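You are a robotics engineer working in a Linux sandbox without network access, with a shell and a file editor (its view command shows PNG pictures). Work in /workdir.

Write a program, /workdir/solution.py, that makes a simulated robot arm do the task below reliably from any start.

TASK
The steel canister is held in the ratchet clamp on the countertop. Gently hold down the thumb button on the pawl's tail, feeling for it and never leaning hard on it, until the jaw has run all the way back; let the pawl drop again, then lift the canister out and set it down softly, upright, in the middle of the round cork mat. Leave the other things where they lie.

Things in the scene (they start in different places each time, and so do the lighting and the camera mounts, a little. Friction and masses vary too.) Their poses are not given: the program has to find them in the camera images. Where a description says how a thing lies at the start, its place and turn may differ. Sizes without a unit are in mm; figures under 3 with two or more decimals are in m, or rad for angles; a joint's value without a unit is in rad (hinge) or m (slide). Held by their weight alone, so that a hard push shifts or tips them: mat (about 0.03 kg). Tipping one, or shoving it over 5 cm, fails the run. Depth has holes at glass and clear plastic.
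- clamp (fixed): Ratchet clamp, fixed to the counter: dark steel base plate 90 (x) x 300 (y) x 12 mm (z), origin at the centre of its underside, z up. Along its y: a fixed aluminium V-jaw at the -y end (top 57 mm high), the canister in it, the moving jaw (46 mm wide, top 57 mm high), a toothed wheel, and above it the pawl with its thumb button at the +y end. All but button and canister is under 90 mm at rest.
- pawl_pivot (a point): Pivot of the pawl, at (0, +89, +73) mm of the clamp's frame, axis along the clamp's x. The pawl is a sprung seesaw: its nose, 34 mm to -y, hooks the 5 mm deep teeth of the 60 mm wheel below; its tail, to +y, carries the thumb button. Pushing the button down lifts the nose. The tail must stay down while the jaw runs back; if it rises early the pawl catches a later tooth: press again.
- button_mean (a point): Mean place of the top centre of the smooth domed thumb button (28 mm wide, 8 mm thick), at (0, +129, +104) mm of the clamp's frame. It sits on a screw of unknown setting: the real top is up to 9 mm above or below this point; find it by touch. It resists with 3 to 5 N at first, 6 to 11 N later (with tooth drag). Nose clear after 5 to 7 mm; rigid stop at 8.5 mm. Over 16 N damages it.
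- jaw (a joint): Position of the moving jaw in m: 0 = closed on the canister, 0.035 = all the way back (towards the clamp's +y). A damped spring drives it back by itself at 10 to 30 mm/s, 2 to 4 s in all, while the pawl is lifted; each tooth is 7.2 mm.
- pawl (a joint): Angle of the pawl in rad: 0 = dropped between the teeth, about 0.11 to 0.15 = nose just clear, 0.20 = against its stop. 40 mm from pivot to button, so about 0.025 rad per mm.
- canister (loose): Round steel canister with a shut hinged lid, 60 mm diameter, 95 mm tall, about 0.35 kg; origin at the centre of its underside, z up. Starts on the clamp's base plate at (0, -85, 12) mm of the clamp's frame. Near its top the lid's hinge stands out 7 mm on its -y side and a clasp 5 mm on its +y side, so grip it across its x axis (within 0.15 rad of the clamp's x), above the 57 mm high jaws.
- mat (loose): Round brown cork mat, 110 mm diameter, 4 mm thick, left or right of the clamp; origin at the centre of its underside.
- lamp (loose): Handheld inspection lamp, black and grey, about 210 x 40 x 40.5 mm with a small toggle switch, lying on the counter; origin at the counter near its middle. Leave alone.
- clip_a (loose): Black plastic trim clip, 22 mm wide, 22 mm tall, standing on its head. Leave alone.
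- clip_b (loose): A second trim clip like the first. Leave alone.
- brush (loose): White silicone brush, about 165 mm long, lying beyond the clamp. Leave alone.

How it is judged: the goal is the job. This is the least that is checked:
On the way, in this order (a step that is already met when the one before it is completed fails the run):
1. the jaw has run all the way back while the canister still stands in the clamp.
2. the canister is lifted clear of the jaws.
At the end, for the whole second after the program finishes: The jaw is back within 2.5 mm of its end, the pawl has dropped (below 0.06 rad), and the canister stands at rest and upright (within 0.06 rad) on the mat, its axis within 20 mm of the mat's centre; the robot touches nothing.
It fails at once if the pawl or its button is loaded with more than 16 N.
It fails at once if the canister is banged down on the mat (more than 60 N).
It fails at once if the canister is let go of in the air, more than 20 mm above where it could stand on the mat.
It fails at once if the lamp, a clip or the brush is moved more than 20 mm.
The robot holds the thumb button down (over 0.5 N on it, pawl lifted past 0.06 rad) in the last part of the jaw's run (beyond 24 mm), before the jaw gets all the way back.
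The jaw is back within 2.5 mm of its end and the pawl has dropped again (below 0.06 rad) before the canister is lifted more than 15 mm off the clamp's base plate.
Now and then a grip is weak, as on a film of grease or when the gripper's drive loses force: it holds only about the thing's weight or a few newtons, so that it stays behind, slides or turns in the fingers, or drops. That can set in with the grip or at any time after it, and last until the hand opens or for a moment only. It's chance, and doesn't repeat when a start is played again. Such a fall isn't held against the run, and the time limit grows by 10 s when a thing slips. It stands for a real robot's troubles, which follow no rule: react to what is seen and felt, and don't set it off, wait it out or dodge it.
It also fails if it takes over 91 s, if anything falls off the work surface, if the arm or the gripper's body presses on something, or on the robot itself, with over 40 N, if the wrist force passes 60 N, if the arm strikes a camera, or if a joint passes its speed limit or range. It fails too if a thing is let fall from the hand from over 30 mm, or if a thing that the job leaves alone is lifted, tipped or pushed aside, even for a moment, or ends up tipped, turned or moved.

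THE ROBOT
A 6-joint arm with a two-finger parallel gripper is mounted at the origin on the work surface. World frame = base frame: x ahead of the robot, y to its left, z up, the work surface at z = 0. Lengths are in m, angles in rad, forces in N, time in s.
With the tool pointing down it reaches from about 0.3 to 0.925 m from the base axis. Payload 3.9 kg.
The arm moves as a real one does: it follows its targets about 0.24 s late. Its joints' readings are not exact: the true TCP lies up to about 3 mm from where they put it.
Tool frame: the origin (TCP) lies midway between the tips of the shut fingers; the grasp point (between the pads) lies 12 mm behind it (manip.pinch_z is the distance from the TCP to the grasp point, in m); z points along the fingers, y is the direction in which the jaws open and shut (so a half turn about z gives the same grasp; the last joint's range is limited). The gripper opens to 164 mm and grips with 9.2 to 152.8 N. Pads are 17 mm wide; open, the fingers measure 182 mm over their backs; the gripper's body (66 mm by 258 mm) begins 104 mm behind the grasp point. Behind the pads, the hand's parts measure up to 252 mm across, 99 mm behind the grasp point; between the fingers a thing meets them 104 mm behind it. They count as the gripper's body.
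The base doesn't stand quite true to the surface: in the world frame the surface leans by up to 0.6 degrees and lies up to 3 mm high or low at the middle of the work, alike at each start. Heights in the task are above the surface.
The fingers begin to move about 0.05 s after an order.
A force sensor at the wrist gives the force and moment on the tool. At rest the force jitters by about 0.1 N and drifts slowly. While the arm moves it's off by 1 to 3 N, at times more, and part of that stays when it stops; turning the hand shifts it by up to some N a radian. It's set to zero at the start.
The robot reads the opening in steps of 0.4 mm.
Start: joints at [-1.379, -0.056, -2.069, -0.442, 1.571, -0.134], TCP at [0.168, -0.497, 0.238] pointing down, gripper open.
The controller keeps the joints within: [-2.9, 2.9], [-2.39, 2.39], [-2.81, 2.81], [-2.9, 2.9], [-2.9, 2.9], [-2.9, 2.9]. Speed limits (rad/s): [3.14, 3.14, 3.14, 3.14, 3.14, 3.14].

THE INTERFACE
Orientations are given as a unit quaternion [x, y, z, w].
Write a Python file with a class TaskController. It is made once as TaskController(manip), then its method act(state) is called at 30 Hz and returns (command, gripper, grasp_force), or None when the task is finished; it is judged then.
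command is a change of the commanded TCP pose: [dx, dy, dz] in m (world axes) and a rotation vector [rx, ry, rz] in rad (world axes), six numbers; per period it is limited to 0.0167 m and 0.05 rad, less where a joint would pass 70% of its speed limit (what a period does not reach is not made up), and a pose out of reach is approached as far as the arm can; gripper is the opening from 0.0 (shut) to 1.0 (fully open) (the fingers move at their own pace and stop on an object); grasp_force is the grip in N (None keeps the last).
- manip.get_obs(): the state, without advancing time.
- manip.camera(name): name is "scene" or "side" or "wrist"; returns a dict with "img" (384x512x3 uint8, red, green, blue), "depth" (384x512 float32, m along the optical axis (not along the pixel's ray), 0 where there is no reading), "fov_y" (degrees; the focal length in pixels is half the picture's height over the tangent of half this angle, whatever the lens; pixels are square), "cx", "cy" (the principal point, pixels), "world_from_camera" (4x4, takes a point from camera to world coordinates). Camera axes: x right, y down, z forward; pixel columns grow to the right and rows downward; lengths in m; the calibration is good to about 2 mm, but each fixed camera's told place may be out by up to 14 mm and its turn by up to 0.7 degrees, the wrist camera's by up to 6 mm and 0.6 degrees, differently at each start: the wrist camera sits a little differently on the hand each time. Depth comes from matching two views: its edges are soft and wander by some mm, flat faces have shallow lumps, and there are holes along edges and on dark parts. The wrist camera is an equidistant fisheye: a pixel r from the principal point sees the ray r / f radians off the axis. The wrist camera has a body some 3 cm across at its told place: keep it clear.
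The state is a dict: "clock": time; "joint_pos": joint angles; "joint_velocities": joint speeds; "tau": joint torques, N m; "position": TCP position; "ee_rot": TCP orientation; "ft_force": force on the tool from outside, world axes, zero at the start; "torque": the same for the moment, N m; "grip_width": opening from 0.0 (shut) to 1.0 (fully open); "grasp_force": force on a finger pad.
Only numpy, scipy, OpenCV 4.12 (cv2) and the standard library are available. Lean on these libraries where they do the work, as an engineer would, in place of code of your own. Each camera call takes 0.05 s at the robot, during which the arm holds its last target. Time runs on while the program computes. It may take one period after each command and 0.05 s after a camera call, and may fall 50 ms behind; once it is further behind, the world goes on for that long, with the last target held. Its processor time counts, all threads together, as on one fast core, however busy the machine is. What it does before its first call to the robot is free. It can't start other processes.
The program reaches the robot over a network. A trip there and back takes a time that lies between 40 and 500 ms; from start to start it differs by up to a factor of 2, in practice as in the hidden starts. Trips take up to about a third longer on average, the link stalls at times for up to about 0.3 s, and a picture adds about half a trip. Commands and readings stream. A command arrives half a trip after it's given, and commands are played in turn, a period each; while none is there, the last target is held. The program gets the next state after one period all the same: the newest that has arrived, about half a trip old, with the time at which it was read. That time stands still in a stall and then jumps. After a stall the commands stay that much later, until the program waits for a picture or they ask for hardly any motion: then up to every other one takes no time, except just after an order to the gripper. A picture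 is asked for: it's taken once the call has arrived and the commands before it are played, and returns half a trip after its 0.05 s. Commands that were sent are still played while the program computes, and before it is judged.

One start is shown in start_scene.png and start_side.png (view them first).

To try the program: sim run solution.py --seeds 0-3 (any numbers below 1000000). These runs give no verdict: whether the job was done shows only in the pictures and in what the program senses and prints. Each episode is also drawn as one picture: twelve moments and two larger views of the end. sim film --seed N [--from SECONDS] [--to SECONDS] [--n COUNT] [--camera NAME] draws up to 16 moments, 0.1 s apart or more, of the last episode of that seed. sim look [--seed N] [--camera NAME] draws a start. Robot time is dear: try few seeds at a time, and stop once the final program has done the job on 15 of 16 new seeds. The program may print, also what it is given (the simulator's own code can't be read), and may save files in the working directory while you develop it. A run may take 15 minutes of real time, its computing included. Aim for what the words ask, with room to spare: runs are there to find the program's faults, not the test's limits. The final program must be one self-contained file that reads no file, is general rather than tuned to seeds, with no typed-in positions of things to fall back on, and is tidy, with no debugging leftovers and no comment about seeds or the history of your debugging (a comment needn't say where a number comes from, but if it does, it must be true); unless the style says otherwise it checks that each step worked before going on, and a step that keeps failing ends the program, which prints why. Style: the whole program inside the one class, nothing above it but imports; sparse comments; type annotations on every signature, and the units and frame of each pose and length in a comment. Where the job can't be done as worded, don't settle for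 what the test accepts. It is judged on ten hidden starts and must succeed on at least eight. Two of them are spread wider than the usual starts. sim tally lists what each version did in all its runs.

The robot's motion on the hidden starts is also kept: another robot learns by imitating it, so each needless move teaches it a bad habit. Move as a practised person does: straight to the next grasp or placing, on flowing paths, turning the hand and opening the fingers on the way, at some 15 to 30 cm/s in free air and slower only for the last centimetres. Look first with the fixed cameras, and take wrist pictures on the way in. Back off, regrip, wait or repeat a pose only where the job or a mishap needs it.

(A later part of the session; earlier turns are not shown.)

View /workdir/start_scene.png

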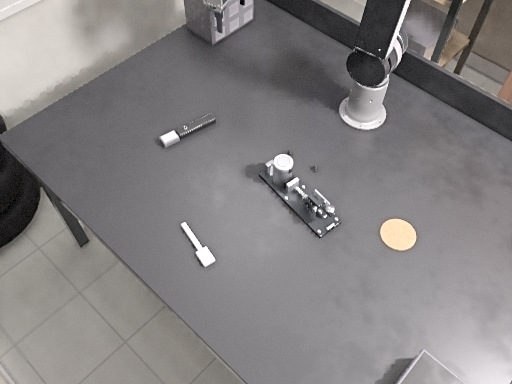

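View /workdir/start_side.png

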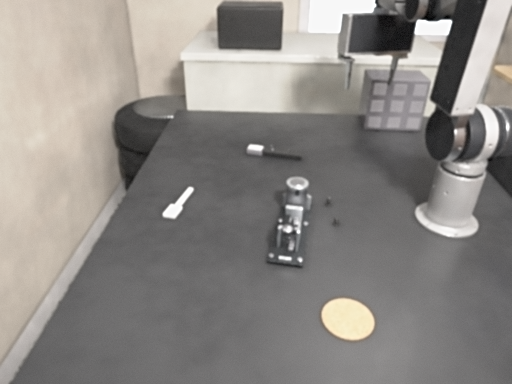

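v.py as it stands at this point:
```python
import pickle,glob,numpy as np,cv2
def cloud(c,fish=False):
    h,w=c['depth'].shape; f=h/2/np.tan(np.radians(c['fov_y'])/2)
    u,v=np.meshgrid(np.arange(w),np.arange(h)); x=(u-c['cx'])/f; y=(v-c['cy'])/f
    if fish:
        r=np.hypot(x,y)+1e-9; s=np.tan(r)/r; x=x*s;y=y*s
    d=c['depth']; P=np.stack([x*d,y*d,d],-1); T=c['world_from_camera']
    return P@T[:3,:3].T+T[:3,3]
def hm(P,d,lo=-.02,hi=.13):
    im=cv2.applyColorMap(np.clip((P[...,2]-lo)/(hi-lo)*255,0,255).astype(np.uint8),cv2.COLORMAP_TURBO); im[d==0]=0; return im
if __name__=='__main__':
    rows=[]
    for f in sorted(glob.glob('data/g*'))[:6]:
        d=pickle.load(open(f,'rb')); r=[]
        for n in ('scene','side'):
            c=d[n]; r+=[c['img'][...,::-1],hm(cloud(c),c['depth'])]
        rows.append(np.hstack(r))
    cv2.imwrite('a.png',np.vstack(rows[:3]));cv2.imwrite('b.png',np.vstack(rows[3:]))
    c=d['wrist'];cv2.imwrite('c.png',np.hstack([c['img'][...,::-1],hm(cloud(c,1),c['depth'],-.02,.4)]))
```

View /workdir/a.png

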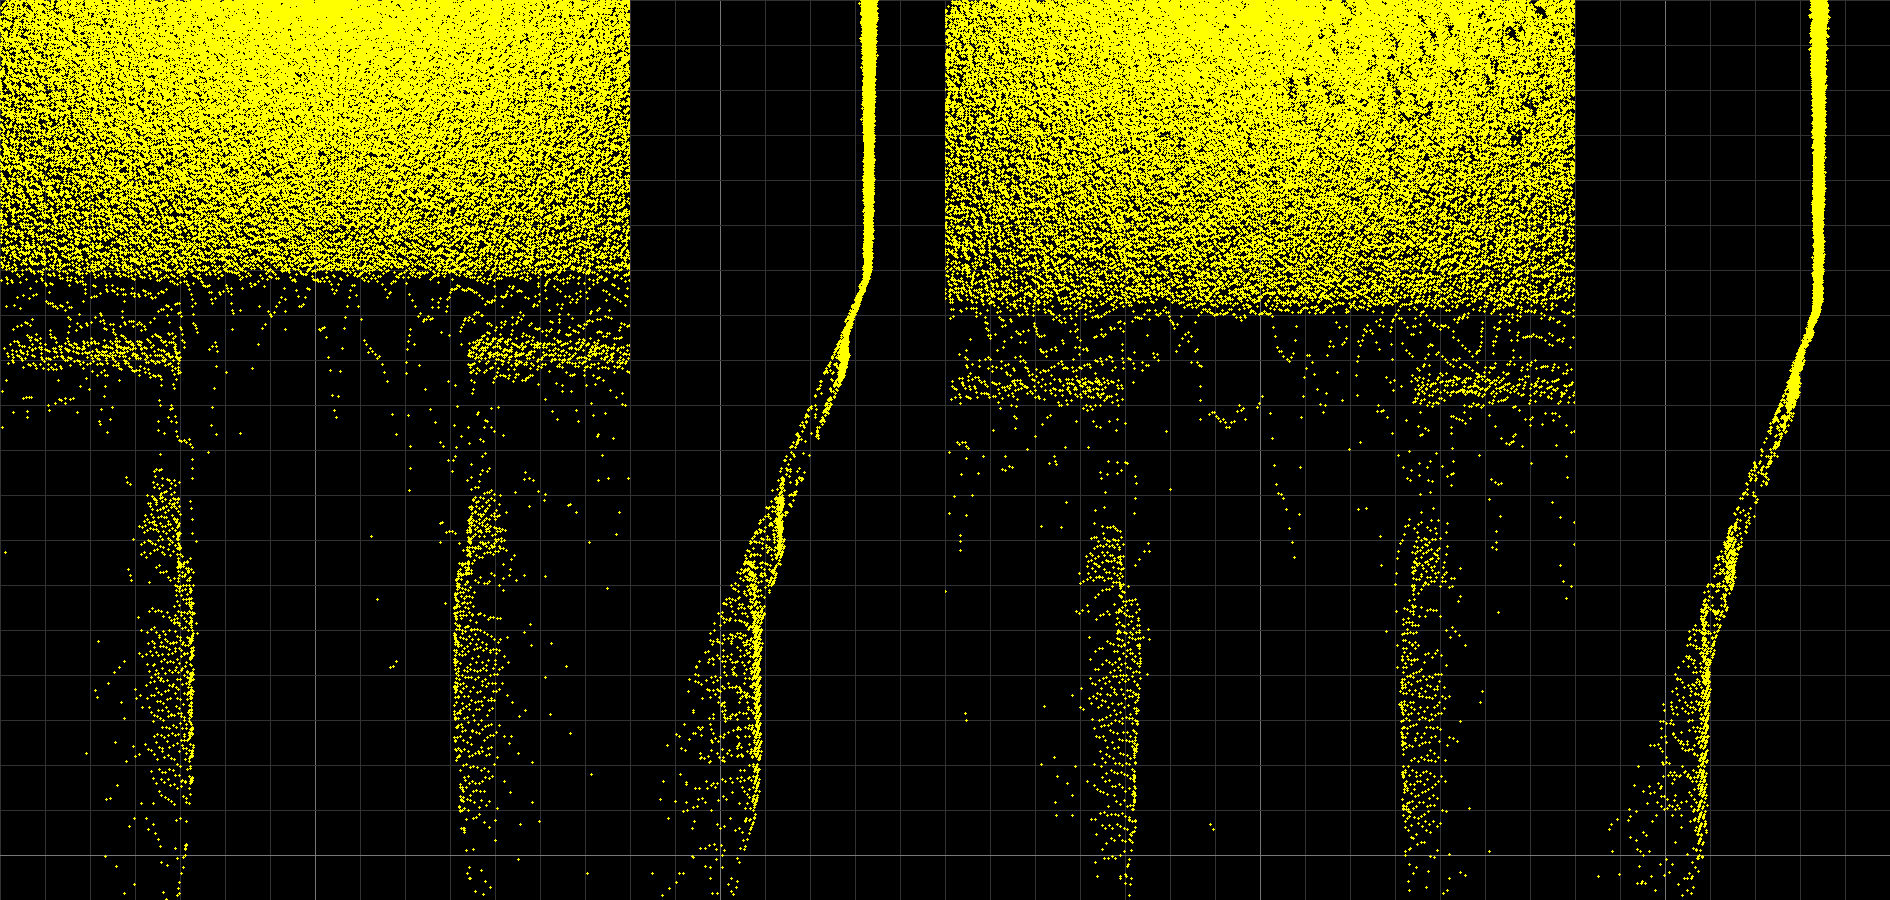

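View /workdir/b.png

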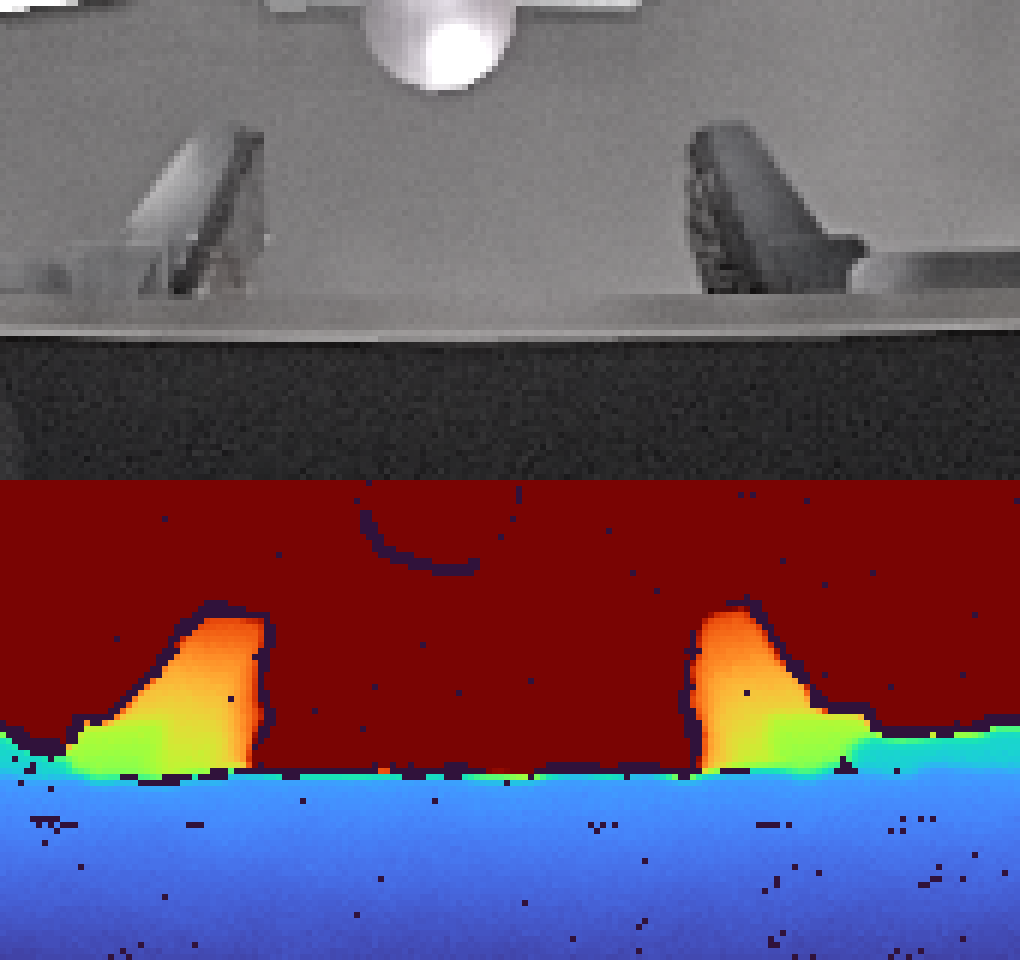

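```bash
cd /workdir; cat > v7.py <<'E'
from v import *
from scipy.spatial.transform import Rotation as Rot
np.set_printoptions(precision=1,suppress=True,linewidth=150)
def pose(o):
    T=np.eye(4);T[:3,:3]=Rot.from_quat(o['ee_rot']).as_matrix();T[:3,3]=o['position'];return T
ims=[]
for f in sorted(glob.glob('data/[pe]_*')):
    log,pics=pickle.load(open(f,'rb')); o=pics[2][2]; c=pics[2][1]
    L=((cloud(c,1)-o['position'])@pose(o)[:3,:3]*1e3)[c['depth']>0]
    B=L[(abs(L[:,1])<40)&(L[:,2]>-150)&(L[:,2]<-100)&(abs(L[:,0]-33)<10)]; face=np.median(B[:,0]); B=B[abs(B[:,0]-face)<1]
    print(f,face,np.percentile(B[:,2],[97,99,99.5]))
    c=pics[5 if 'e_' in f else 3][1]; o=pics[6 if 'e_' in f else 3][2]; P=cloud(c,1)[c['depth']>0]
    T=P[(abs(P[:,2])<.01)&(P[:,0]<.8)][::10];A=np.c_[T[:,:2],np.ones(len(T))];k=np.ones(len(T),bool)
    for t in (.004,.002,.002): w=np.linalg.lstsq(A[k],T[k,2],rcond=None)[0]; k=abs(A@w-T[:,2])<t
    P[:,2]-=P[:,:2]@w[:2]+w[2]
    B=P[(np.hypot(*(P[:,:2]-o['position'][:2]).T)<.04)&(P[:,2]>.088)&(P[:,2]<.12)]; top=np.percentile(B[:,2],95); b=B[B[:,2]>top-.006].mean(0)
    R=pose(o)[:3,:3]; u=-R[:2,0]; Q=np.c_[(P[:,:2]-b[:2])@[u[1],-u[0]],(P[:,:2]-b[:2])@u+.129,P[:,2]]*1e3
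    Q=Q[(abs(Q[:,0])<55)&(abs(Q[:,1]-20)<135)]; Q=Q[np.argsort(Q[:,2])]
    im=np.zeros((1080,440,3),np.uint8); col=cv2.applyColorMap(np.clip(Q[:,2]/115*255,0,255).astype(np.uint8)[:,None],cv2.COLORMAP_TURBO)[:,0]
    for q,cc in zip(Q,col): cv2.circle(im,(int((q[0]+55)*4),int((155-q[1])*4)),3,tuple(map(int,cc)),-1)
    for y in range(-100,151,25): cv2.putText(im,str(y),(0,(155-y)*4+4),0,.5,(255,255,255)); im[(155-y)*4,40::4]=255
    for x in (-20,0,20): im[::4,(x+55)*4]=255
    ims.append(im)
    for y in range(50,116,8):
        m=(abs(Q[:,1]-y)<3)&(Q[:,0]>6)&(Q[:,0]<12); print(y,np.median(Q[m,2]).round(1),end=' | ')
    print()
cv2.imwrite('a.png',np.hstack(ims))
E
python3 v7.py
```

View /workdir/a.png

```text
data/e_586_-79.pkl 29.765147759209782 [-129.5 -128.1 -127.5]
50 69.5 | 58 87.7 | 66 87.6 | 74 87.6 | 82 87.7 | 90 87.2 | 98 321.6 | 106 257.1 | 114 81.6 | 
data/e_600_-36.pkl 28.182618046920282 [-126.  -124.7 -124.2]
50 74.5 | 58 87.7 | 66 88.4 | 74 88.1 | 82 88.1 | 90 88.3 | 98 86.9 | 106 71.7 | 114 325.8 | 
data/e_664_0.pkl 30.33919781419675 [-127.7 -126.2 -125.7]
50 70.0 | 58 88.1 | 66 88.2 | 74 88.1 | 82 88.3 | 90 87.8 | 98 322.5 | 106 80.0 | 114 220.7 | 
data/p_472_-69.pkl 33.008169111785875 [-129.7 -128.4 -128. ]
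50 84.2 | 58 87.7 | 66 88.0 | 74 87.7 | 82 87.9 | 90 88.2 | 98 84.1 | 106 349.1 | 114 21.2 | 
data/p_587_-127.pkl 34.105492789137465 [-123.  -121.6 -121.1]
50 74.8 | 58 88.0 | 66 88.4 | 74 88.0 | 82 87.7 | 90 88.2 | 98 86.3 | 106 355.6 | 114 80.0 |
```

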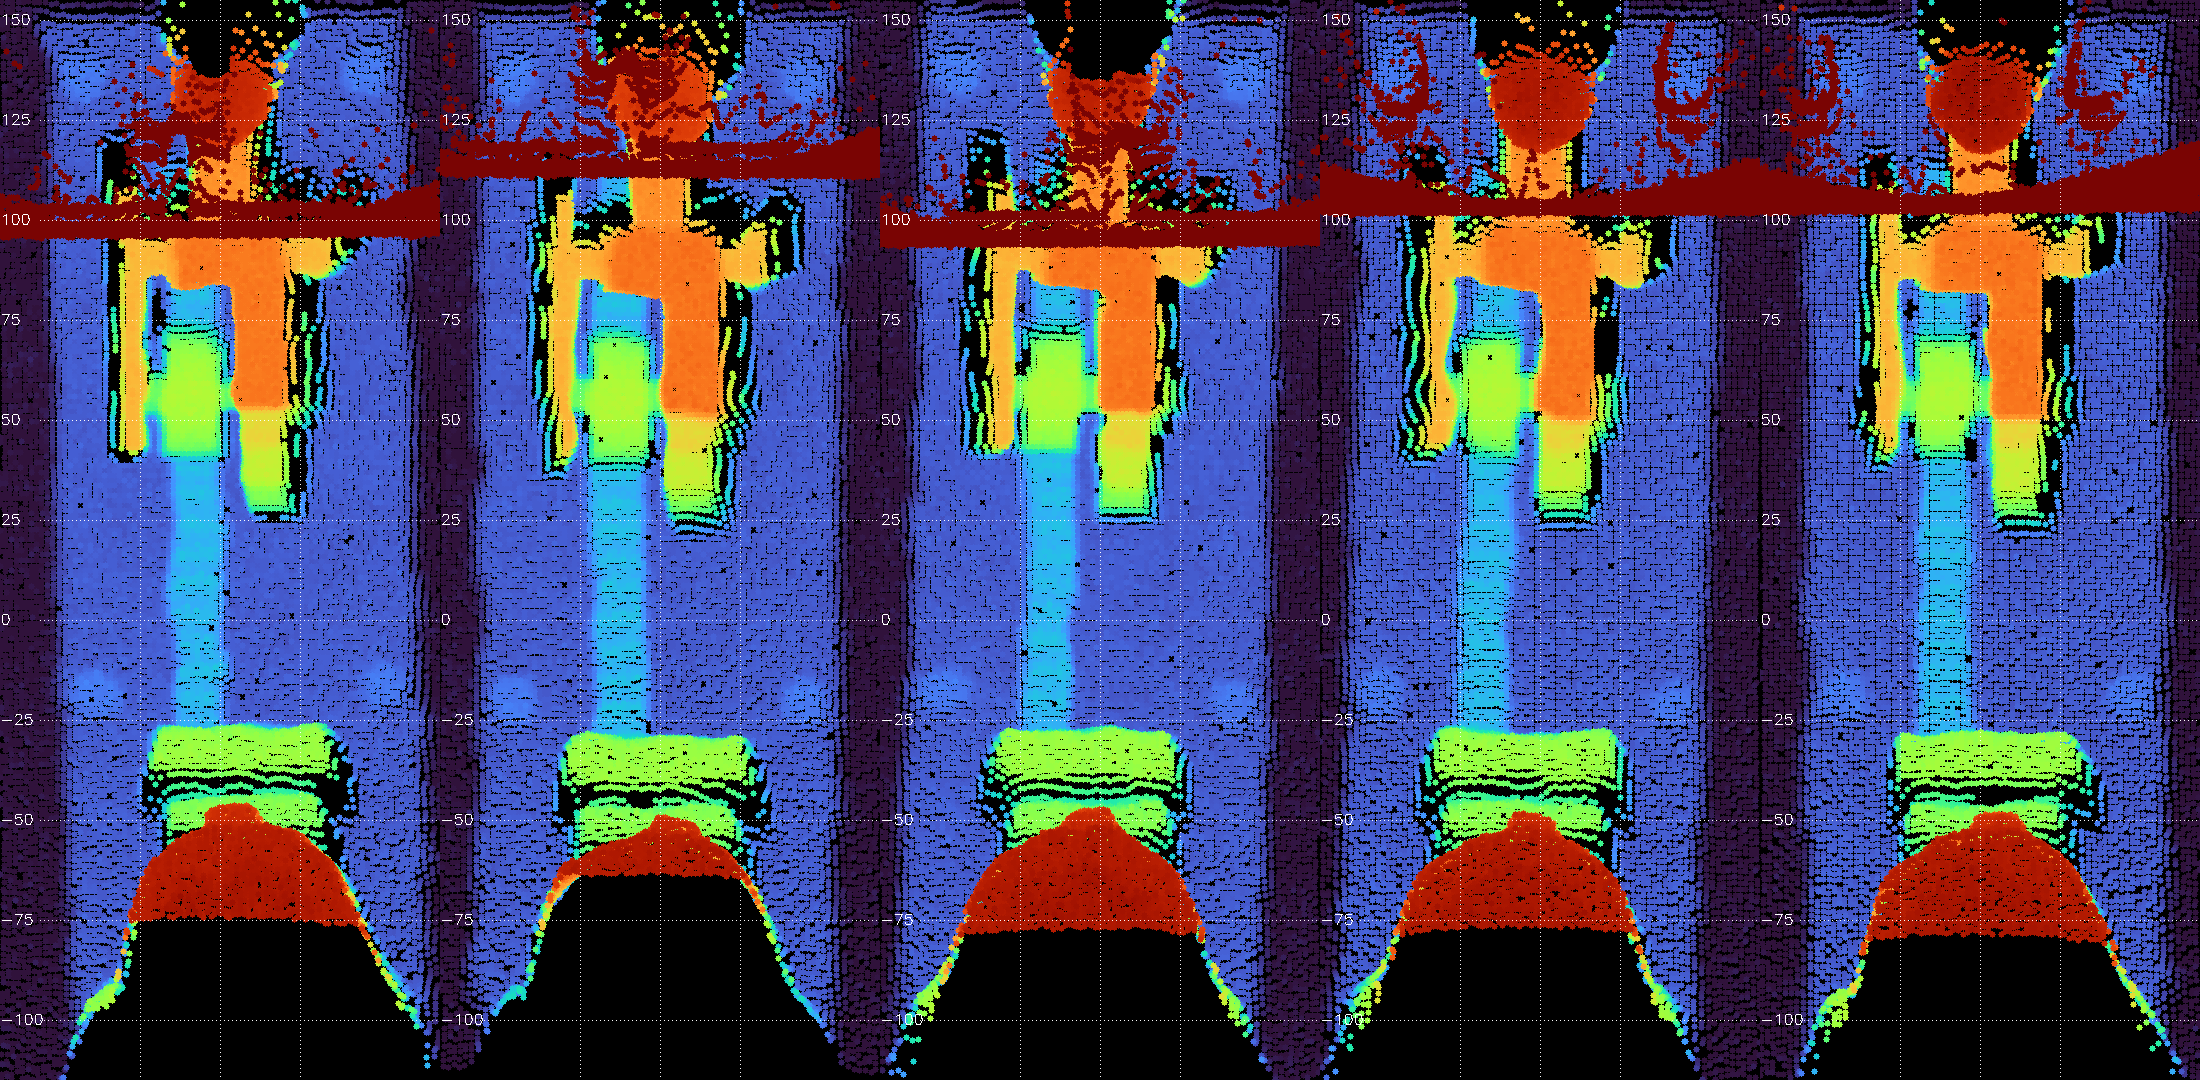

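```bash
cd /workdir; cat > solution.py <<'E'
from collections import deque
from types import SimpleNamespace
from typing import Any, Callable, Generator, Optional

import cv2
import numpy as np
from scipy.interpolate import BSpline
from scipy.optimize import least_squares
from scipy.spatial import cKDTree
from scipy.spatial.transform import Rotation, Slerp


class TaskController:
    """Frees the canister from the ratchet clamp and stands it on the mat.

    Lengths are in m, angles in rad, forces in N and times in s. Poses are in the
    world frame unless noted; a "height" is measured from the counter. Each step
    is a generator that sets the target pose and yields once per control period.
    """

    Step = Generator[None, None, Any]

    DT = 1 / 30
    UP = np.array([0.0, 0.0, 1.0])
    TRIES = 4

    # Clamp frame, m.
    PLATE_Z, JAW_Z, PAWL_Z = 0.012, 0.057, 0.088
    SEAT_Y, BUTTON_Y, PIVOT_Z, LEVER = -0.085, 0.129, 0.073, 0.040
    JAW_BACK = 0.032  # a jaw run longer than this has passed the last tooth
    # Canister and mat, m.
    CAN_R, CAN_H, MAT_R, MAT_Z = 0.030, 0.095, 0.055, 0.004
    # Hand, tool frame, m: front face of the fingers, lower edge of the body as seen in depth.
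    FINGER_X, BODY_Z = 0.008, -0.1245
    FULL_OPEN, CAN_OPEN = 0.164, 0.095  # finger openings, m
    GRIP_DEPTH = 0.037  # fingertips below the lid, m
    GRIP_FORCE = 45.0  # N
    PRESS_LIMIT = 12.0  # N

    def __init__(self, manip: Any) -> None:
        self.manip = manip
        self.state: dict = {}
        self.forces: deque = deque(maxlen=12)
        self.position = np.zeros(3)  # commanded TCP
        self.rotation = Rotation.identity()
        self.opening = self.FULL_OPEN
        self.rays: dict = {}
        self.camera_from_tool = np.eye(4)
        self.camera_error = np.zeros(3)  # tool frame, m
        self.origin = np.zeros(3)  # of the clamp frame
        self.axes = np.eye(3)  # columns: the clamp's x, y, z
        self.jaw_closed = 0.0  # rear face of the closed jaw, clamp y, m
        self.mat = np.zeros(3)  # centre of the mat's top
        self.job = self._job()

    def act(self, state: dict) -> Optional[tuple]:
        if not self.state:
            self.position = np.array(state["position"], float)
            self.rotation = Rotation.from_quat(state["ee_rot"])
        self.state = state
        self.forces.append(np.array(state["ft_force"], float))
        position, rotation = self.position.copy(), self.rotation
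        try:
            next(self.job)
        except StopIteration:
            return None
        except RuntimeError as reason:
            print(f"Stopped: {reason}")
            return None
        command = np.r_[self.position - position, (self.rotation * rotation.inv()).as_rotvec()]
        return command, self.opening / self.FULL_OPEN, self.GRIP_FORCE

    # The job

    def _job(self) -> Step:
        sightings = self._survey()
        self._calibrate_wrist()
        button = yield from self._approach_button()
        lid = yield from self._release_clamp(button)
        self._register_mat(sightings, lid)
        yield from self._move_canister(lid)

    def _approach_button(self) -> Step:
        """Brings the hand over the button; returns the centre of its top."""
        self.opening = 0.05
        via = [self._from_clamp(0, self.SEAT_Y, 0.21)]
        for _ in range(self.TRIES):
            above = self._from_clamp(0, self.BUTTON_Y + 0.008, 0.175)
            yield from self._move(via + [above], self._hand_along_clamp(above), end_speed=0.06)
            via = []
            button = self._locate_clamp(self._look())
            if button is not None:
                return button
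        raise RuntimeError("the wrist camera does not find the thumb button")

    def _release_clamp(self, button: np.ndarray) -> Step:
        """Runs the jaw back and lets the pawl drop; returns the centre of the lid."""
        for _ in range(self.TRIES):
            yield from self._press(button)
            self.opening = self.CAN_OPEN
            back = self.position + 0.03 * self.UP - 0.012 * self.axes[:, 1]
            lookout = self._from_clamp(0, 0.04, 0.15)
            yield from self._move([back, lookout], self._hand_along_clamp(lookout), end_speed=0.1)
            view = self._look()
            if self._jaw_run(view) > self.JAW_BACK - 0.001 and self._pawl_angle(view) < 0.05:
                seat = self._from_clamp(0, self.SEAT_Y, self.PLATE_Z + self.CAN_H)
                lid = self._find_lid(view, seat, 0.05)
                if lid is None:
                    raise RuntimeError("the canister is not in its seat")
                return lid
        raise RuntimeError("the jaw does not run back, or the pawl does not drop")

    def _press(self, button: np.ndarray) -> Step:
        """Feels for the button and holds it down until the jaw is back or stays stuck."""
        # The button swings towards +y as it sinks; friction would resist a straight push.
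        slant = (button[2] - self.origin[2] - self.PIVOT_Z) / self.LEVER + 0.1
        stroke = slant * self.axes[:, 1] - self.UP  # per m of descent
        along = stroke / np.linalg.norm(stroke)
        aim = button - 0.002 * self.axes[:, 1]
        start = aim - 0.005 * stroke
        self.opening = 0.0
        yield from self._move([start + 0.03 * self.UP, start], speed=0.15, end_speed=0.008)

        touch, zero = None, self._force()
        while touch is None:
            z = self.state["position"][2]
            if z > aim[2] + 0.0035:
                zero = self._force(6)
            elif (zero - self._force(2)) @ along > 1.5:
                touch = z + 0.0003
            if z < aim[2] - 0.006:
                return
            if self.position[2] > min(z - 0.004, aim[2] - 0.002) or z > aim[2] + 0.0035:
                self.position = self.position + stroke * 0.007 * self.DT * (self.position[2] > aim[2] - 0.003 or z < aim[2] + 0.002)
            yield

        def load() -> float:
            return float(np.linalg.norm(self._force(2) - zero))

        def sink(depth: float) -> TaskController.Step:
            while touch - self.state["position"][2] < depth and load() < self.PRESS_LIMIT - 1:
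                ahead = touch - self.position[2]
                if ahead > depth + 0.003:
                    return
                speed = 0.006 if ahead < depth - 0.0005 else 0.0015
                if self.state["position"][2] - self.position[2] < 0.0035:
                    self.position = self.position + stroke * speed * self.DT
                yield

        depth = 0.0064
        yield from sink(depth)
        run, moved_at = 0.0, self.state["clock"]
        while depth < 0.0095:
            now = self._jaw_run(self._look())
            yield from self._hold(0.1)
            if load() > self.PRESS_LIMIT + 1:
                self.position = self.position - 0.0003 * stroke
            still = self.state["clock"] - moved_at
            if now > run + 0.001:
                run, moved_at = now, self.state["clock"]
            elif now > self.JAW_BACK and still > 0.45:
                return
            elif still > 0.7:
                depth += 0.0005
                yield from sink(depth)
                moved_at = self.state["clock"]

    def _move_canister(self, lid: np.ndarray) -> Step:
        rotation = self._hand_along_clamp(lid)
        grip = lid - self.GRIP_DEPTH * self.UP
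        yield from self._move([lid + 0.045 * self.UP, lid + 0.02 * self.UP, grip], rotation)
        yield from self._settle(0.004)
        yield from self._close()
        lift = self.JAW_Z - self.PLATE_Z + 0.014
        yield from self._move([grip + lift * self.UP + 0.003 * self.axes[:, 1]], speed=0.15, end_speed=0.04)
        hang = self._hang(self._look())
        goal = self.mat + (hang + 0.035) * self.UP
        yield from self._move(self._carry_path(goal), self._reachable(rotation, goal), end_speed=0.04)
        view = self._look()
        hang = self._hang(view)
        self._refine_mat(view)
        yield from self._set_down(self.mat + hang * self.UP)
        self.opening = self.CAN_OPEN
        yield from self._hold(0.3)
        yield from self._move([self.position + 0.08 * self.UP])
        lid = self._find_lid(self._look(), self.mat + self.CAN_H * self.UP, 0.05)

    def _close(self) -> Step:
        self.opening = 0.0
        for _ in range(45):
            yield
            if self.state["grasp_force"] > 0.6 * self.GRIP_FORCE:
                break

    def _set_down(self, rest: np.ndarray) -> Step:
        """Lowers the TCP towards `rest` until the canister is felt to stand."""
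        start = rest + 0.005 * self.UP
        yield from self._move([start + 0.012 * self.UP, start], speed=0.1, end_speed=0.008)
        zero = self._force()
        while self.position[2] > rest[2] - 0.012:
            z = self.state["position"][2]
            if z > rest[2] + 0.004:
                zero = self._force(6)
            elif self._force(2)[2] - zero[2] > 2.5:
                self.position[2] = z - 0.0005
                return True
            if z - self.position[2] < 0.004:
                self.position = self.position - 0.008 * self.DT * self.UP
            yield
        return False

    def _carry_path(self, goal: np.ndarray) -> list:
        """Control points of a low path to `goal` that bends round the pawl if need be."""
        start, end = self._to_clamp(self.position), self._to_clamp(goal)
        level = max(start[2] - 0.005, end[2])
        side = 1.0 if end[0] > 0 else -1.0
        for bend in np.arange(0.0, 0.2, 0.01):
            via = np.linspace(start, [end[0], end[1], level], 5)[1:]
            if bend:
                via[:2, 0] = side * np.maximum(side * via[:2, 0], bend)
                via[0, 1] = min(via[0, 1], -0.03)
            path = self._curve(np.vstack([start, via, end]))
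            if np.hypot(path[:, 0], path[:, 1] - np.clip(path[:, 1], 0.05, 0.13)).min() > 0.078:
                break
        return [self._from_clamp(*point) for point in via] + [goal]

    # Motion

    @staticmethod
    def _curve(points: np.ndarray) -> np.ndarray:
        degree = min(3, len(points) - 1)
        knots = np.r_[[0] * degree, np.linspace(0, 1, len(points) - degree + 1), [1] * degree]
        return BSpline(knots, points, degree)(np.linspace(0, 1, 120))

    def _move(self, points: list, rotation: Optional[Rotation] = None, speed: float = 0.28,
              end_speed: float = 0.0, abort: Optional[Callable[[], bool]] = None) -> Step:
        """Follows the spline with these control points (speeds in m/s); False if aborted."""
        path = self._curve(np.vstack([self.position] + points))
        arc = np.r_[0, np.cumsum(np.linalg.norm(np.diff(path, axis=0), axis=1))]
        rotation = self.rotation if rotation is None else rotation
        turn = Slerp([0, 1], Rotation.concatenate([self.rotation, rotation]))
        length = max(arc[-1], 0.25 * (rotation * self.rotation.inv()).magnitude(), 1e-6)
        done, pace, accel = 0.0, 0.02, 0.6
        while done < length:
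            pace = min(speed, pace + accel * self.DT,
                       np.sqrt(end_speed ** 2 + 1.4 * accel * (length - done)))
            done = min(length, done + pace * self.DT)
            share = done / length
            self.position = np.array([np.interp(share * arc[-1], arc, axis) for axis in path.T])
            self.rotation = turn(share)
            yield
            if abort is not None and abort():
                return False
        return True

    def _hold(self, seconds: float) -> Step:
        for _ in range(round(seconds / self.DT)):
            yield

    def _settle(self, tolerance: float) -> Step:
        for _ in range(30):
            if np.linalg.norm(self.state["position"] - self.position) < tolerance:
                return
            yield

    def _force(self, samples: int = 1) -> np.ndarray:
        return np.mean(list(self.forces)[-samples:], axis=0)

    def _hand_along_clamp(self, at: np.ndarray) -> Rotation:
        """Tool down, fingers across the clamp, wrist camera towards the clamp's -y."""
        yaw = np.arctan2(-self.axes[1, 1], -self.axes[0, 1])
        return self._reachable(Rotation.from_euler("xz", [np.pi, yaw]), at)

    @staticmethod
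    def _reachable(rotation: Rotation, at: np.ndarray) -> Rotation:
        """Turns a hand pose about the vertical just enough to keep the last joint in range."""
        fingers = rotation.apply([0, 1, 0])
        joint = np.arctan2(at[1], at[0]) - np.arctan2(fingers[0], -fingers[1]) + np.pi
        joint = (joint + np.pi / 2) % (2 * np.pi) - np.pi / 2
        return Rotation.from_rotvec([0, 0, max(0.0, joint - 2.75)]) * rotation

    def _from_clamp(self, x: float, y: float, z: float) -> np.ndarray:
        return self.origin + self.axes @ [x, y, z]

    def _to_clamp(self, points: np.ndarray) -> np.ndarray:
        return (points - self.origin) @ self.axes

    def _set_clamp(self, point: np.ndarray, y: float, direction: np.ndarray) -> None:
        """Places the clamp frame from a point on its axis (at clamp `y`) and its +y direction."""
        ahead = np.r_[direction[:2] / np.linalg.norm(direction[:2]), 0]
        self.axes = np.column_stack([np.cross(ahead, self.UP), ahead, self.UP])
        self.origin = point - y * ahead

    # Seeing

    def _capture(self, name: str) -> SimpleNamespace:
        """A picture with its rays (scaled to unit depth) and pose."""
        shot = self.manip.camera(name)
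        if name not in self.rays:
            rows, columns = shot["depth"].shape
            focal = rows / 2 / np.tan(np.radians(shot["fov_y"]) / 2)
            x, y = np.meshgrid((np.arange(columns) - shot["cx"]) / focal,
                               (np.arange(rows) - shot["cy"]) / focal)
            stretch = 1.0
            if name == "wrist":
                angle = np.hypot(x, y) + 1e-9
                stretch = np.tan(angle) / angle
            self.rays[name] = np.dstack([x * stretch, y * stretch, np.ones_like(x)]).astype(np.float32)
        rows = 300 if name == "wrist" else None  # the gripper's body fills the rest
        return SimpleNamespace(image=shot["img"][:rows], depth=shot["depth"][:rows],
                               rays=self.rays[name][:rows], pose=np.array(shot["world_from_camera"]))

    def _look(self, name: str = "wrist") -> SimpleNamespace:
        """A picture with world points (NaN in holes), the counter's plane and heights above it."""
        view = self._capture(name)
        view.eye = view.pose[:3, 3]
        if name == "wrist":
            view.tool = view.pose @ self.camera_from_tool
            view.eye = view.eye - view.tool[:3, :3] @ self.camera_error
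        view.rays = cv2.transform(view.rays, view.pose[:3, :3])
        depth = np.where(view.depth > 0, view.depth, np.nan)
        view.points = view.rays * depth[..., None] + view.eye.astype(np.float32)
        sample = view.points[::5, ::5].reshape(-1, 3).astype(float)
        sample = sample[(np.abs(sample[:, 2]) < 0.04) & (np.hypot(sample[:, 0], sample[:, 1]) < 1.0)]
        if len(sample) < 200:
            raise RuntimeError(f"the {name} camera does not see the counter")
        design = np.c_[sample[:, :2], np.ones(len(sample))]
        view.plane = np.array([0, 0, np.median(sample[:, 2])])
        for band in (0.015, 0.008, 0.005, 0.003):
            flat = np.abs(design @ view.plane - sample[:, 2]) < band
            view.plane = np.linalg.lstsq(design[flat], sample[flat, 2], rcond=None)[0]
        view.height = cv2.transform(view.points, np.r_[-view.plane[:2], 1, -view.plane[2]][None])
        return view

    @staticmethod
    def _counter(view: SimpleNamespace, xy: np.ndarray) -> np.ndarray:
        """The point of the counter at `xy`."""
        return np.r_[xy[:2], view.plane @ np.r_[xy[:2], 1]]

    @staticmethod
    def _project(view: SimpleNamespace, pixels: Any, height: float) -> np.ndarray:
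        """World xy where these pixels' rays are `height` above the counter."""
        normal = np.r_[-view.plane[:2], 1]
        rays = view.rays[pixels]
        reach = (view.plane[2] + height - view.eye @ normal) / (rays @ normal)
        return view.eye[:2] + reach[:, None] * rays[:, :2]

    @staticmethod
    def _near(view: SimpleNamespace, centre: np.ndarray, radius: float) -> np.ndarray:
        return np.hypot(view.points[..., 0] - centre[0], view.points[..., 1] - centre[1]) < radius

    def _calibrate_wrist(self) -> None:
        """Measures the wrist camera's mounting error on the resting, open hand."""
        view = self._capture("wrist")
        tool = np.eye(4)
        tool[:3, :3], tool[:3, 3] = self.rotation.as_matrix(), self.position
        self.camera_from_tool = np.linalg.inv(view.pose) @ tool
        points = (view.rays * view.depth[..., None])[view.depth > 0]
        x, y, z = ((points - self.camera_from_tool[:3, 3]) @ self.camera_from_tool[:3, :3]).T
        fingers = (np.abs(z + 0.03) < 0.015) & (np.abs(x) < 0.025) & (np.abs(y) < 0.11)
        left, right = y[fingers & (y > 0)], y[fingers & (y < 0)]
        body = (np.abs(y) < 0.04) & (np.abs(z + 0.125) < 0.025) & (np.abs(x - 0.033) < 0.012)
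        if min(len(left), len(right), body.sum()) < 30:
            raise RuntimeError("the wrist camera does not see the fingers")
        face = body & (np.abs(x - np.median(x[body])) < 0.001)
        self.camera_error = np.array([np.percentile(x[fingers], 85) - self.FINGER_X,
                                      (np.percentile(left, 25) + np.percentile(right, 75)) / 2,
                                      np.percentile(z[face], 99) - self.BODY_Z])

    def _survey(self) -> list:
        """Places the clamp roughly; returns (lid xy, mat xy) for each fixed camera that saw both."""
        for _ in range(self.TRIES):
            clamps, sightings = [], []
            for name in ("scene", "side"):
                view = self._look(name)
                clamp, mat = self._spot_clamp(view), self._spot_mat(view)
                if clamp is not None:
                    clamps.append(clamp)
                    if mat is not None:
                        sightings.append((clamp[0], mat))
            if sightings:
                if np.linalg.norm(clamps[0][0] - clamps[-1][0]) > 0.06:
                    continue
                lid, direction = np.mean(clamps, axis=0)
                self._set_clamp(np.r_[lid, 0], self.SEAT_Y, direction)
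                return sightings
        raise RuntimeError("the fixed cameras do not find the clamp and the mat")

    def _spot_clamp(self, view: SimpleNamespace) -> Optional[tuple]:
        """The lid's xy and the direction from it to the pawl."""
        tall = (view.height > 0.07) & (view.height < 0.125)
        xy, height = view.points[tall][:, :2], view.height[tall]
        reach = np.hypot(*xy.T)
        inside = (xy[:, 0] > 0.2) & (reach > 0.25) & (reach < 0.95)
        xy, height = xy[inside], height[inside]
        top = xy[np.abs(height - self.PLATE_Z - self.CAN_H) < 0.01]
        if len(top) < 30:
            return None
        tree, everything = cKDTree(top), cKDTree(xy)
        density = tree.query_ball_point(top, self.CAN_R, return_length=True)
        while density.max() > 25:
            lid = top[density.argmax()]
            density[tree.query_ball_point(lid, 0.05)] = 0
            for _ in range(3):
                lid = top[tree.query_ball_point(lid, 0.04)].mean(axis=0)
            around = xy[everything.query_ball_point(lid, 0.24)] - lid
            distance = np.hypot(*around.T)
            pawl = around[distance > 0.12]
            if len(pawl) > 30 and np.sum((distance > 0.06) & (distance < 0.1)) < 0.5 * len(pawl):
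                direction = np.median(pawl, axis=0)
                return lid, direction / np.linalg.norm(direction)
        return None

    @staticmethod
    def _warmth(image: np.ndarray) -> np.ndarray:
        """How much redder than blue each pixel is, from -1 to 1."""
        red, blue = image[..., 0].astype(np.float32), image[..., 2].astype(np.float32)
        return (red - blue) / (red + blue + 60)

    def _spot_mat(self, view: SimpleNamespace) -> Optional[np.ndarray]:
        """The xy of the cork-coloured disc of the mat's size on the counter."""
        warmth = self._warmth(view.image)
        warmth -= np.median(warmth[::4, ::4][np.abs(view.height[::4, ::4]) < 0.005])
        best, best_error = None, 0.25
        for threshold in (0.05, 0.08, 0.12):
            mask = ((warmth > threshold) & ~(np.abs(view.height) > 0.025)).astype(np.uint8)
            for outline in cv2.findContours(mask, cv2.RETR_EXTERNAL, cv2.CHAIN_APPROX_NONE)[0]:
                if len(outline) < 40:
                    continue
                rim = self._project(view, (outline[:, 0, 1], outline[:, 0, 0]), self.MAT_Z)
                moments = cv2.moments((rim * 1000).astype(np.float32))
                if moments["m00"] < 1000:
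                    continue
                centre = np.array([moments["m10"], moments["m01"]]) / moments["m00"] / 1000
                error = np.sqrt(np.mean((np.hypot(*(rim - centre).T) / self.MAT_R - 1) ** 2))
                if error < best_error and np.hypot(*centre) < 0.95:
                    best, best_error = centre, error
        return best

    def _register_mat(self, sightings: list, lid: np.ndarray) -> None:
        """Places the mat relative to the lid, which cancels the fixed cameras' offsets."""
        xy = lid[:2] + np.mean([mat - seen_lid for seen_lid, mat in sightings], axis=0)
        self.mat = np.r_[xy, self.origin[2] + self.MAT_Z]

    def _locate_clamp(self, view: SimpleNamespace) -> Optional[np.ndarray]:
        """Fixes the clamp frame on the button and the jaw; returns the button's top."""
        region = self._near(view, self._from_clamp(0, self.BUTTON_Y, 0), 0.05)
        region &= (view.height > self.PAWL_Z + 0.002) & (view.height < 0.122)
        if region.sum() < 60:
            self.origin = self.origin + 0.02 * self.axes[:, 1]
            return None
        top = np.percentile(view.height[region], 85)
        dome = view.points[region & (np.abs(view.height - top) < 0.005)]
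        dome = dome[np.linalg.norm(dome - np.median(dome, axis=0), axis=1) < 0.018]
        foot = self._counter(view, dome.mean(axis=0) + 0.0015 * self.axes[:, 1])
        self._set_clamp(foot, self.BUTTON_Y, self.axes[:, 1])
        jaw = self._jaw_points(view, 0.05)
        if len(jaw) < 60 or np.ptp(dome @ self.axes[:, 1]) < 0.02:
            return None
        middle = np.percentile(jaw, [5, 95], axis=0).mean(axis=0)
        self._set_clamp(foot, self.BUTTON_Y, foot - self._from_clamp(*middle))
        self.jaw_closed += self._jaw_run(view)
        return foot + top * self.UP

    def _jaw_points(self, view: SimpleNamespace, half_width: float) -> np.ndarray:
        """Points of the moving jaw's top, clamp frame."""
        points = self._to_clamp(view.points[np.abs(view.height - self.JAW_Z) < 0.003])
        return points[(np.abs(points[:, 0]) < half_width) & (np.abs(points[:, 1] + 0.012) < 0.028)]

    def _jaw_run(self, view: SimpleNamespace) -> float:
        y = self._jaw_points(view, 0.018)[:, 1]
        if len(y) < 30:
            raise RuntimeError("the wrist camera does not see the jaw")
        return float(np.percentile(y[y > np.percentile(y, 90) - 0.01], 90)) - self.jaw_closed

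    def _pawl_angle(self, view: SimpleNamespace) -> float:
        """From the slope of the pawl's flat back."""
        back = np.abs(view.height - self.PAWL_Z - 0.002) < 0.007
        x, y, _ = self._to_clamp(view.points[back]).T
        strip = (np.abs(x - 0.008) < 0.003) & (np.abs(y - 0.074) < 0.014)
        if strip.sum() < 20:
            raise RuntimeError("the wrist camera does not see the pawl")
        return float(-np.polyfit(y[strip], view.height[back][strip], 1)[0])

    def _fit_disc(self, view: SimpleNamespace, mask: np.ndarray, height: float,
                  radius: float) -> Optional[np.ndarray]:
        """The xy of a level disc, from the part of its outline that nothing hides."""
        mask = cv2.morphologyEx(mask.astype(np.uint8), cv2.MORPH_CLOSE, np.ones((3, 3)))
        outlines = cv2.findContours(mask, cv2.RETR_EXTERNAL, cv2.CHAIN_APPROX_NONE)[0]
        if not outlines:
            return None
        columns, rows = max(outlines, key=cv2.contourArea)[:, 0].T
        hidden = cv2.dilate((view.height > height + 0.015).astype(np.uint8), np.ones((9, 9)))
        free = (hidden[rows, columns] == 0) & (rows > 1)
        if free.sum() < 40:
            return None
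        rim = self._project(view, (rows[free], columns[free]), height)
        guess = self._project(view, (rows, columns), height).mean(axis=0)
        fit = least_squares(lambda centre: np.hypot(*(rim - centre).T) - radius, guess,
                            loss="soft_l1", f_scale=0.001)
        return fit.x if np.median(np.abs(fit.fun)) < 0.0025 else None

    def _find_lid(self, view: SimpleNamespace, expected: np.ndarray, radius: float) -> Optional[np.ndarray]:
        """The centre of the standing canister's lid within `radius` of where it is expected."""
        region = self._near(view, expected, radius + self.CAN_R)
        region &= np.abs(view.height - self.CAN_H - self.PLATE_Z / 2) < 0.012
        if region.sum() < 300:
            return None
        height = float(np.median(view.height[region]))
        xy = self._fit_disc(view, region & (np.abs(view.height - height) < 0.004), height, self.CAN_R)
        return None if xy is None else self._counter(view, xy) + height * self.UP

    def _hang(self, view: SimpleNamespace) -> Optional[float]:
        """How far the held canister's base is below the TCP."""
        points = (view.points[self._near(view, view.tool[:3, 3], 0.024)] - view.tool[:3, 3])
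        lid = points[np.abs(points[:, 2] - 0.025) < 0.03]
        if len(lid) < 100:
            return None
        return self.CAN_H - float(np.median(lid[:, 2]))

    def _refine_mat(self, view: SimpleNamespace) -> None:
        region = self._near(view, self.mat, self.MAT_R + 0.04) & (np.abs(view.height) < 0.012)
        warmth = self._warmth(view.image)
        if region.sum() > 500:
            low, high = np.percentile(warmth[region], [10, 95])
            xy = self._fit_disc(view, region & (warmth > (low + high) / 2), self.MAT_Z, self.MAT_R)
            if xy is not None and high - low > 0.03 and np.linalg.norm(xy - self.mat[:2]) < 0.025:
                self.mat[:2] = xy
        self.mat = self._counter(view, self.mat) + self.MAT_Z * self.UP
E
cat > dbg_tail.py <<'E'

import pickle as _pk, os as _os, time as _tm
_Base = TaskController
class TaskController(_Base):
    def __init__(s, manip):
        s.pics=[]; s.log=[]; s.notes=[]; outer=s
        class M:
            pinch_z=manip.pinch_z
            def get_obs(m): return manip.get_obs()
            def camera(m,n):
                c=manip.camera(n); outer.pics.append((n,c,outer.state)); return c
        super().__init__(M())
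    def act(s, st):
        try: r=super().act(st)
        except Exception:
            import traceback; print(traceback.format_exc()); r=None
        g=s.job; names=[]
        while g is not None and hasattr(g,'gi_code'): names.append(g.gi_code.co_name); g=g.gi_yieldfrom
        s.log.append((st,s.position.copy(),'/'.join(names[1:]),s.opening))
        if r is None:
            tag='%d_%d'%tuple(s.pics[0][1]['world_from_camera'][:2,3]*1e4); print('tag',tag)
            _pk.dump((s.log,s.pics,dict(origin=s.origin,axes=s.axes,mat=s.mat,err=s.camera_error,cft=s.camera_from_tool)),open(f'data/r_{tag}.pkl','wb'))
        return r
def _fmt(v):
    if isinstance(v,(tuple,list)): return '('+', '.join(_fmt(x) for x in v)+')'
    if isinstance(v,(float,np.ndarray,np.floating)): return str(np.round(np.asarray(v,float)*1e3,1))
    return str(v)
def _wrap(n):
    f=getattr(_Base,n)
    def g(s,*a,**k):
        r=f(s,*a,**k); x=''
        if n=='_jaw_run':
            try: x='pawl %.3f F %s'%(_Base._pawl_angle(s,a[0]),np.round(s.state['ft_force'],1))
            except Exception: pass
        if 'mat' in n and r is None: x=_fmt(s.mat)
        if 'calib' in n: x=_fmt(s.camera_error)
        if not QUIET or n not in QUIET: print('%.2f'%s.state['clock'],n,_fmt(r),x)
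        return r
    setattr(TaskController,n,g)
QUIET=()
for _n in '_spot_clamp _spot_mat _calibrate_wrist _locate_clamp _jaw_run _find_lid _hang _refine_mat _register_mat _held _find_fallen'.split():
    if hasattr(_Base,_n): _wrap(_n)
E
cat > tr.py <<'E'
import pickle,sys,glob,numpy as np
np.set_printoptions(precision=1,suppress=True,linewidth=170)
log,pics,I=pickle.load(open(f'data/r_{sys.argv[1]}.pkl','rb')); a,b,k=map(float,sys.argv[2:5])
for st,p,n,o in log[::int(k)]:
    if a<=st['clock']<=b: print('%.2f'%st['clock'],(p-I['origin'])@I['axes']*1e3,(st['position']-I['origin'])@I['axes']*1e3,st['ft_force']@I['axes'],'%.1f'%np.linalg.norm(st['ft_force']),'w%.1f g%.0f q6 %.2f'%(st['grip_width']*164,st['grasp_force'],st['joint_pos'][5]),n)
E
cat > off.py <<'E'
import pickle,glob,numpy as np,time
from solution import TaskController as T
from scipy.spatial.transform import Rotation
for f in sorted(glob.glob('data/g*')):
    d=pickle.load(open(f,'rb'))
    class M:
        def camera(s,n): return d[n]
    t=T(M()); t.position=d['st']['position']; t.rotation=Rotation.from_quat(d['st']['ee_rot']); t0=time.process_time()
    s=t._survey(); t._calibrate_wrist(); print(np.round([m-l for l,m in s],3).tolist(),t.origin.round(3),t.axes[:,1].round(2),(t.camera_error*1e3).round(1),time.process_time()-t0)
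    print('  ',t._hand_along_clamp(t.origin).as_matrix()[:,0].round(2),t._hand_along_clamp(np.array([.3,.6,0])).as_matrix()[:,0].round(2))
E
python3 off.py
```

```text
[[-0.07, 0.434], [-0.061, 0.43]] [0.461 0.022 0.   ] [-0.07  1.    0.  ] [ 0.3  1.6 -3.9] 0.03682700300000008
   [ 0.91  0.42 -0.  ] [ 0.07 -1.    0.  ]
[[-0.035, 0.395], [-0.035, 0.39]] [0.619 0.003 0.   ] [0.35 0.94 0.  ] [-3.2  3.5 -3.6] 0.09391561000000004
   [-0.35 -0.94  0.  ] [-0.35 -0.94  0.  ]
[[-0.156, -0.282], [-0.155, -0.281]] [0.629 0.078 0.   ] [-0.33  0.94  0.  ] [-2.7 -1.9 -1.7] 0.08236179499999996
   [ 0.87  0.49 -0.  ] [ 0.33 -0.94  0.  ]
[[-0.052, 0.428], [-0.048, 0.425]] [0.633 0.044 0.   ] [0.28 0.96 0.  ] [-4.4  3.  -0.2] 0.078717221
   [-0.28 -0.96  0.  ] [-0.28 -0.96  0.  ]
[[-0.107, 0.401], [-0.102, 0.397]] [ 0.575 -0.029  0.   ] [0.15 0.99 0.  ] [4.  3.6 1.4] 0.08039820100000017
   [-0.15 -0.99  0.  ] [-0.15 -0.99  0.  ]
[[-0.095, -0.234], [-0.092, -0.23]] [ 0.615 -0.043  0.   ] [0.28 0.96 0.  ] [1.4 2.1 2.9] 0.08263618500000014
   [-0.28 -0.96  0.  ] [-0.28 -0.96  0.  ]
```

```bash
cd /workdir; python3 - <<'E'
s=open('solution.py').read()
s=s.replace("""np.arctan2(fingers[0], -fingers[1]) + np.pi
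        joint = (joint + np.pi / 2) % (2 * np.pi) - np.pi / 2""","""np.arctan2(fingers[0], -fingers[1])
        joint = (joint + 2.5) % (2 * np.pi) - 2.5""")
a=s.index("            if self.position[2] > min(z - 0.004"); b=s.index("            yield\n",a)
s=s[:a]+"""            if z - self.position[2] < 0.0045:
                self.position = self.position + stroke * 0.007 * self.DT
"""+s[b:]
open('solution.py','w').write(s)
E
python3 off.py | grep '^  '; cat solution.py dbg_tail.py > dbg.py; sim run dbg.py --seeds 3-4
```

```text
   [ 0.07 -1.    0.  ] [ 0.07 -1.    0.  ]
   [-0.35 -0.94  0.  ] [-0.07 -1.    0.  ]
   [ 0.33 -0.94  0.  ] [ 0.33 -0.94  0.  ]
   [-0.28 -0.96  0.  ] [-0.07 -1.    0.  ]
   [-0.15 -0.99  0.  ] [-0.07 -1.    0.  ]
   [-0.28 -0.96  0.  ] [-0.07 -1.    0.  ]
seed 3: ran (18.9 s)
  peaks (forces smoothed over 0.04 s; joint_speed as a share of its limit): {'wrist_N': 10.58, 'joint_speed': 0.25}
  printed:
    0.00 _spot_clamp ([472.  -69.5], [-90.1 995.9]) 
    0.00 _spot_mat [401.7 364.3] 
    0.00 _spot_clamp ([461.4 -57.1], [-45.6 999. ]) 
    0.00 _spot_mat [400.1 373. ] 
    0.00 _calibrate_wrist None [ 0.3  1.6 -3.9]
    3.37 _jaw_run -32.8 pawl -0.002 F [-0.6 -0.  -1.5]
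    3.37 _locate_clamp [450.7 142.6 105.2] 
    7.08 _jaw_run 16.2 pawl 0.141 F [ 1.4 -1.2  4.3]
    7.32 _jaw_run 21.9 pawl 0.153 F [ 1.5 -1.3  4. ]
    7.62 _jaw_run 26.4 pawl 0.147 F [ 1.7 -1.5  4.1]
    7.87 _jaw_run 29.7 pawl 0.153 F [ 1.8 -1.6  4.1]
    8.12 _jaw_run 33.6 pawl 0.145 F [ 1.7 -1.7  4.1]
    8.36 _jaw_run 36.0 pawl 0.153 F [ 1.6 -1.5  4.1]
    8.60 _jaw_run 36.0 pawl 0.157 F [ 1.5 -1.5  4. ]
    8.84 _jaw_run 36.1 pawl 0.139 F [ 1.5 -1.5  3.9]
    9.80 _jaw_run 34.3 pawl 0.004 F [-0.6  0.3  0.8]
    9.80 _find_lid [464.  -70.6 106.2] 
    9.80 _register_mat None [398.2 361.3   1.2]
    12.34 _hang 58.4 
    14.67 _hang 58.4 
    14.67 _refine_mat None [400.7 366.4  -1.3]
    17.42 _find_lid [401.8 365.4  94.3] 
    tag 11869_5728
seed 4: ran (18.52 s)
  peaks (forces smoothed over 0.04 s; joint_speed as a share of its limit): {'wrist_N': 12.25, 'joint_speed': 0.26}
  printed:
    0.00 _spot_clamp ([ 587.4 -127.6], [282.7 959.2]) 
    0.00 _spot_mat [ 492.2 -361.2] 
    0.00 _spot_clamp ([ 595.4 -121.3], [275.9 961.2]) 
    0.00 _spot_mat [ 503.8 -351. ] 
    0.00 _calibrate_wrist None [1.4 2.1 2.9]
    3.62 _jaw_run -31.7 pawl 0.019 F [ 1.2  2.5 -0.3]
    3.62 _locate_clamp [654.7  74.9 106.8] 
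    7.40 _jaw_run 17.5 pawl 0.164 F [ 0.  -1.1  3.9]
    7.67 _jaw_run 22.1 pawl 0.157 F [-0.3 -1.   3.7]
    7.96 _jaw_run 27.0 pawl 0.165 F [-0.4 -1.   3.5]
    8.24 _jaw_run 31.3 pawl 0.163 F [-0.2 -1.   3.4]
    8.52 _jaw_run 35.1 pawl 0.157 F [-0.3 -0.8  3.6]
    8.79 _jaw_run 35.3 pawl 0.168 F [-0.  -1.1  3.5]
    9.07 _jaw_run 34.7 pawl 0.158 F [-0.1 -1.2  3.3]
    10.04 _jaw_run 34.0 pawl -0.022 F [-1.7 -0.2 -0.8]
    10.04 _find_lid [ 594.5 -129.6  105.5] 
    10.04 _register_mat None [ 5.010e+02 -3.613e+02  5.000e-01]
    12.66 _hang 58.0 
    14.20 _hang 58.0 
    14.20 _refine_mat None [ 500.  -363.6    3.7]
    16.95 _find_lid [ 501.2 -365.9   99.4] 
    tag 11836_5955
seed 3 drawn, picture: /workdir/pics/film_13_3.png
seed 4 drawn, picture: /workdir/pics/film_13_4.png
2 run
```

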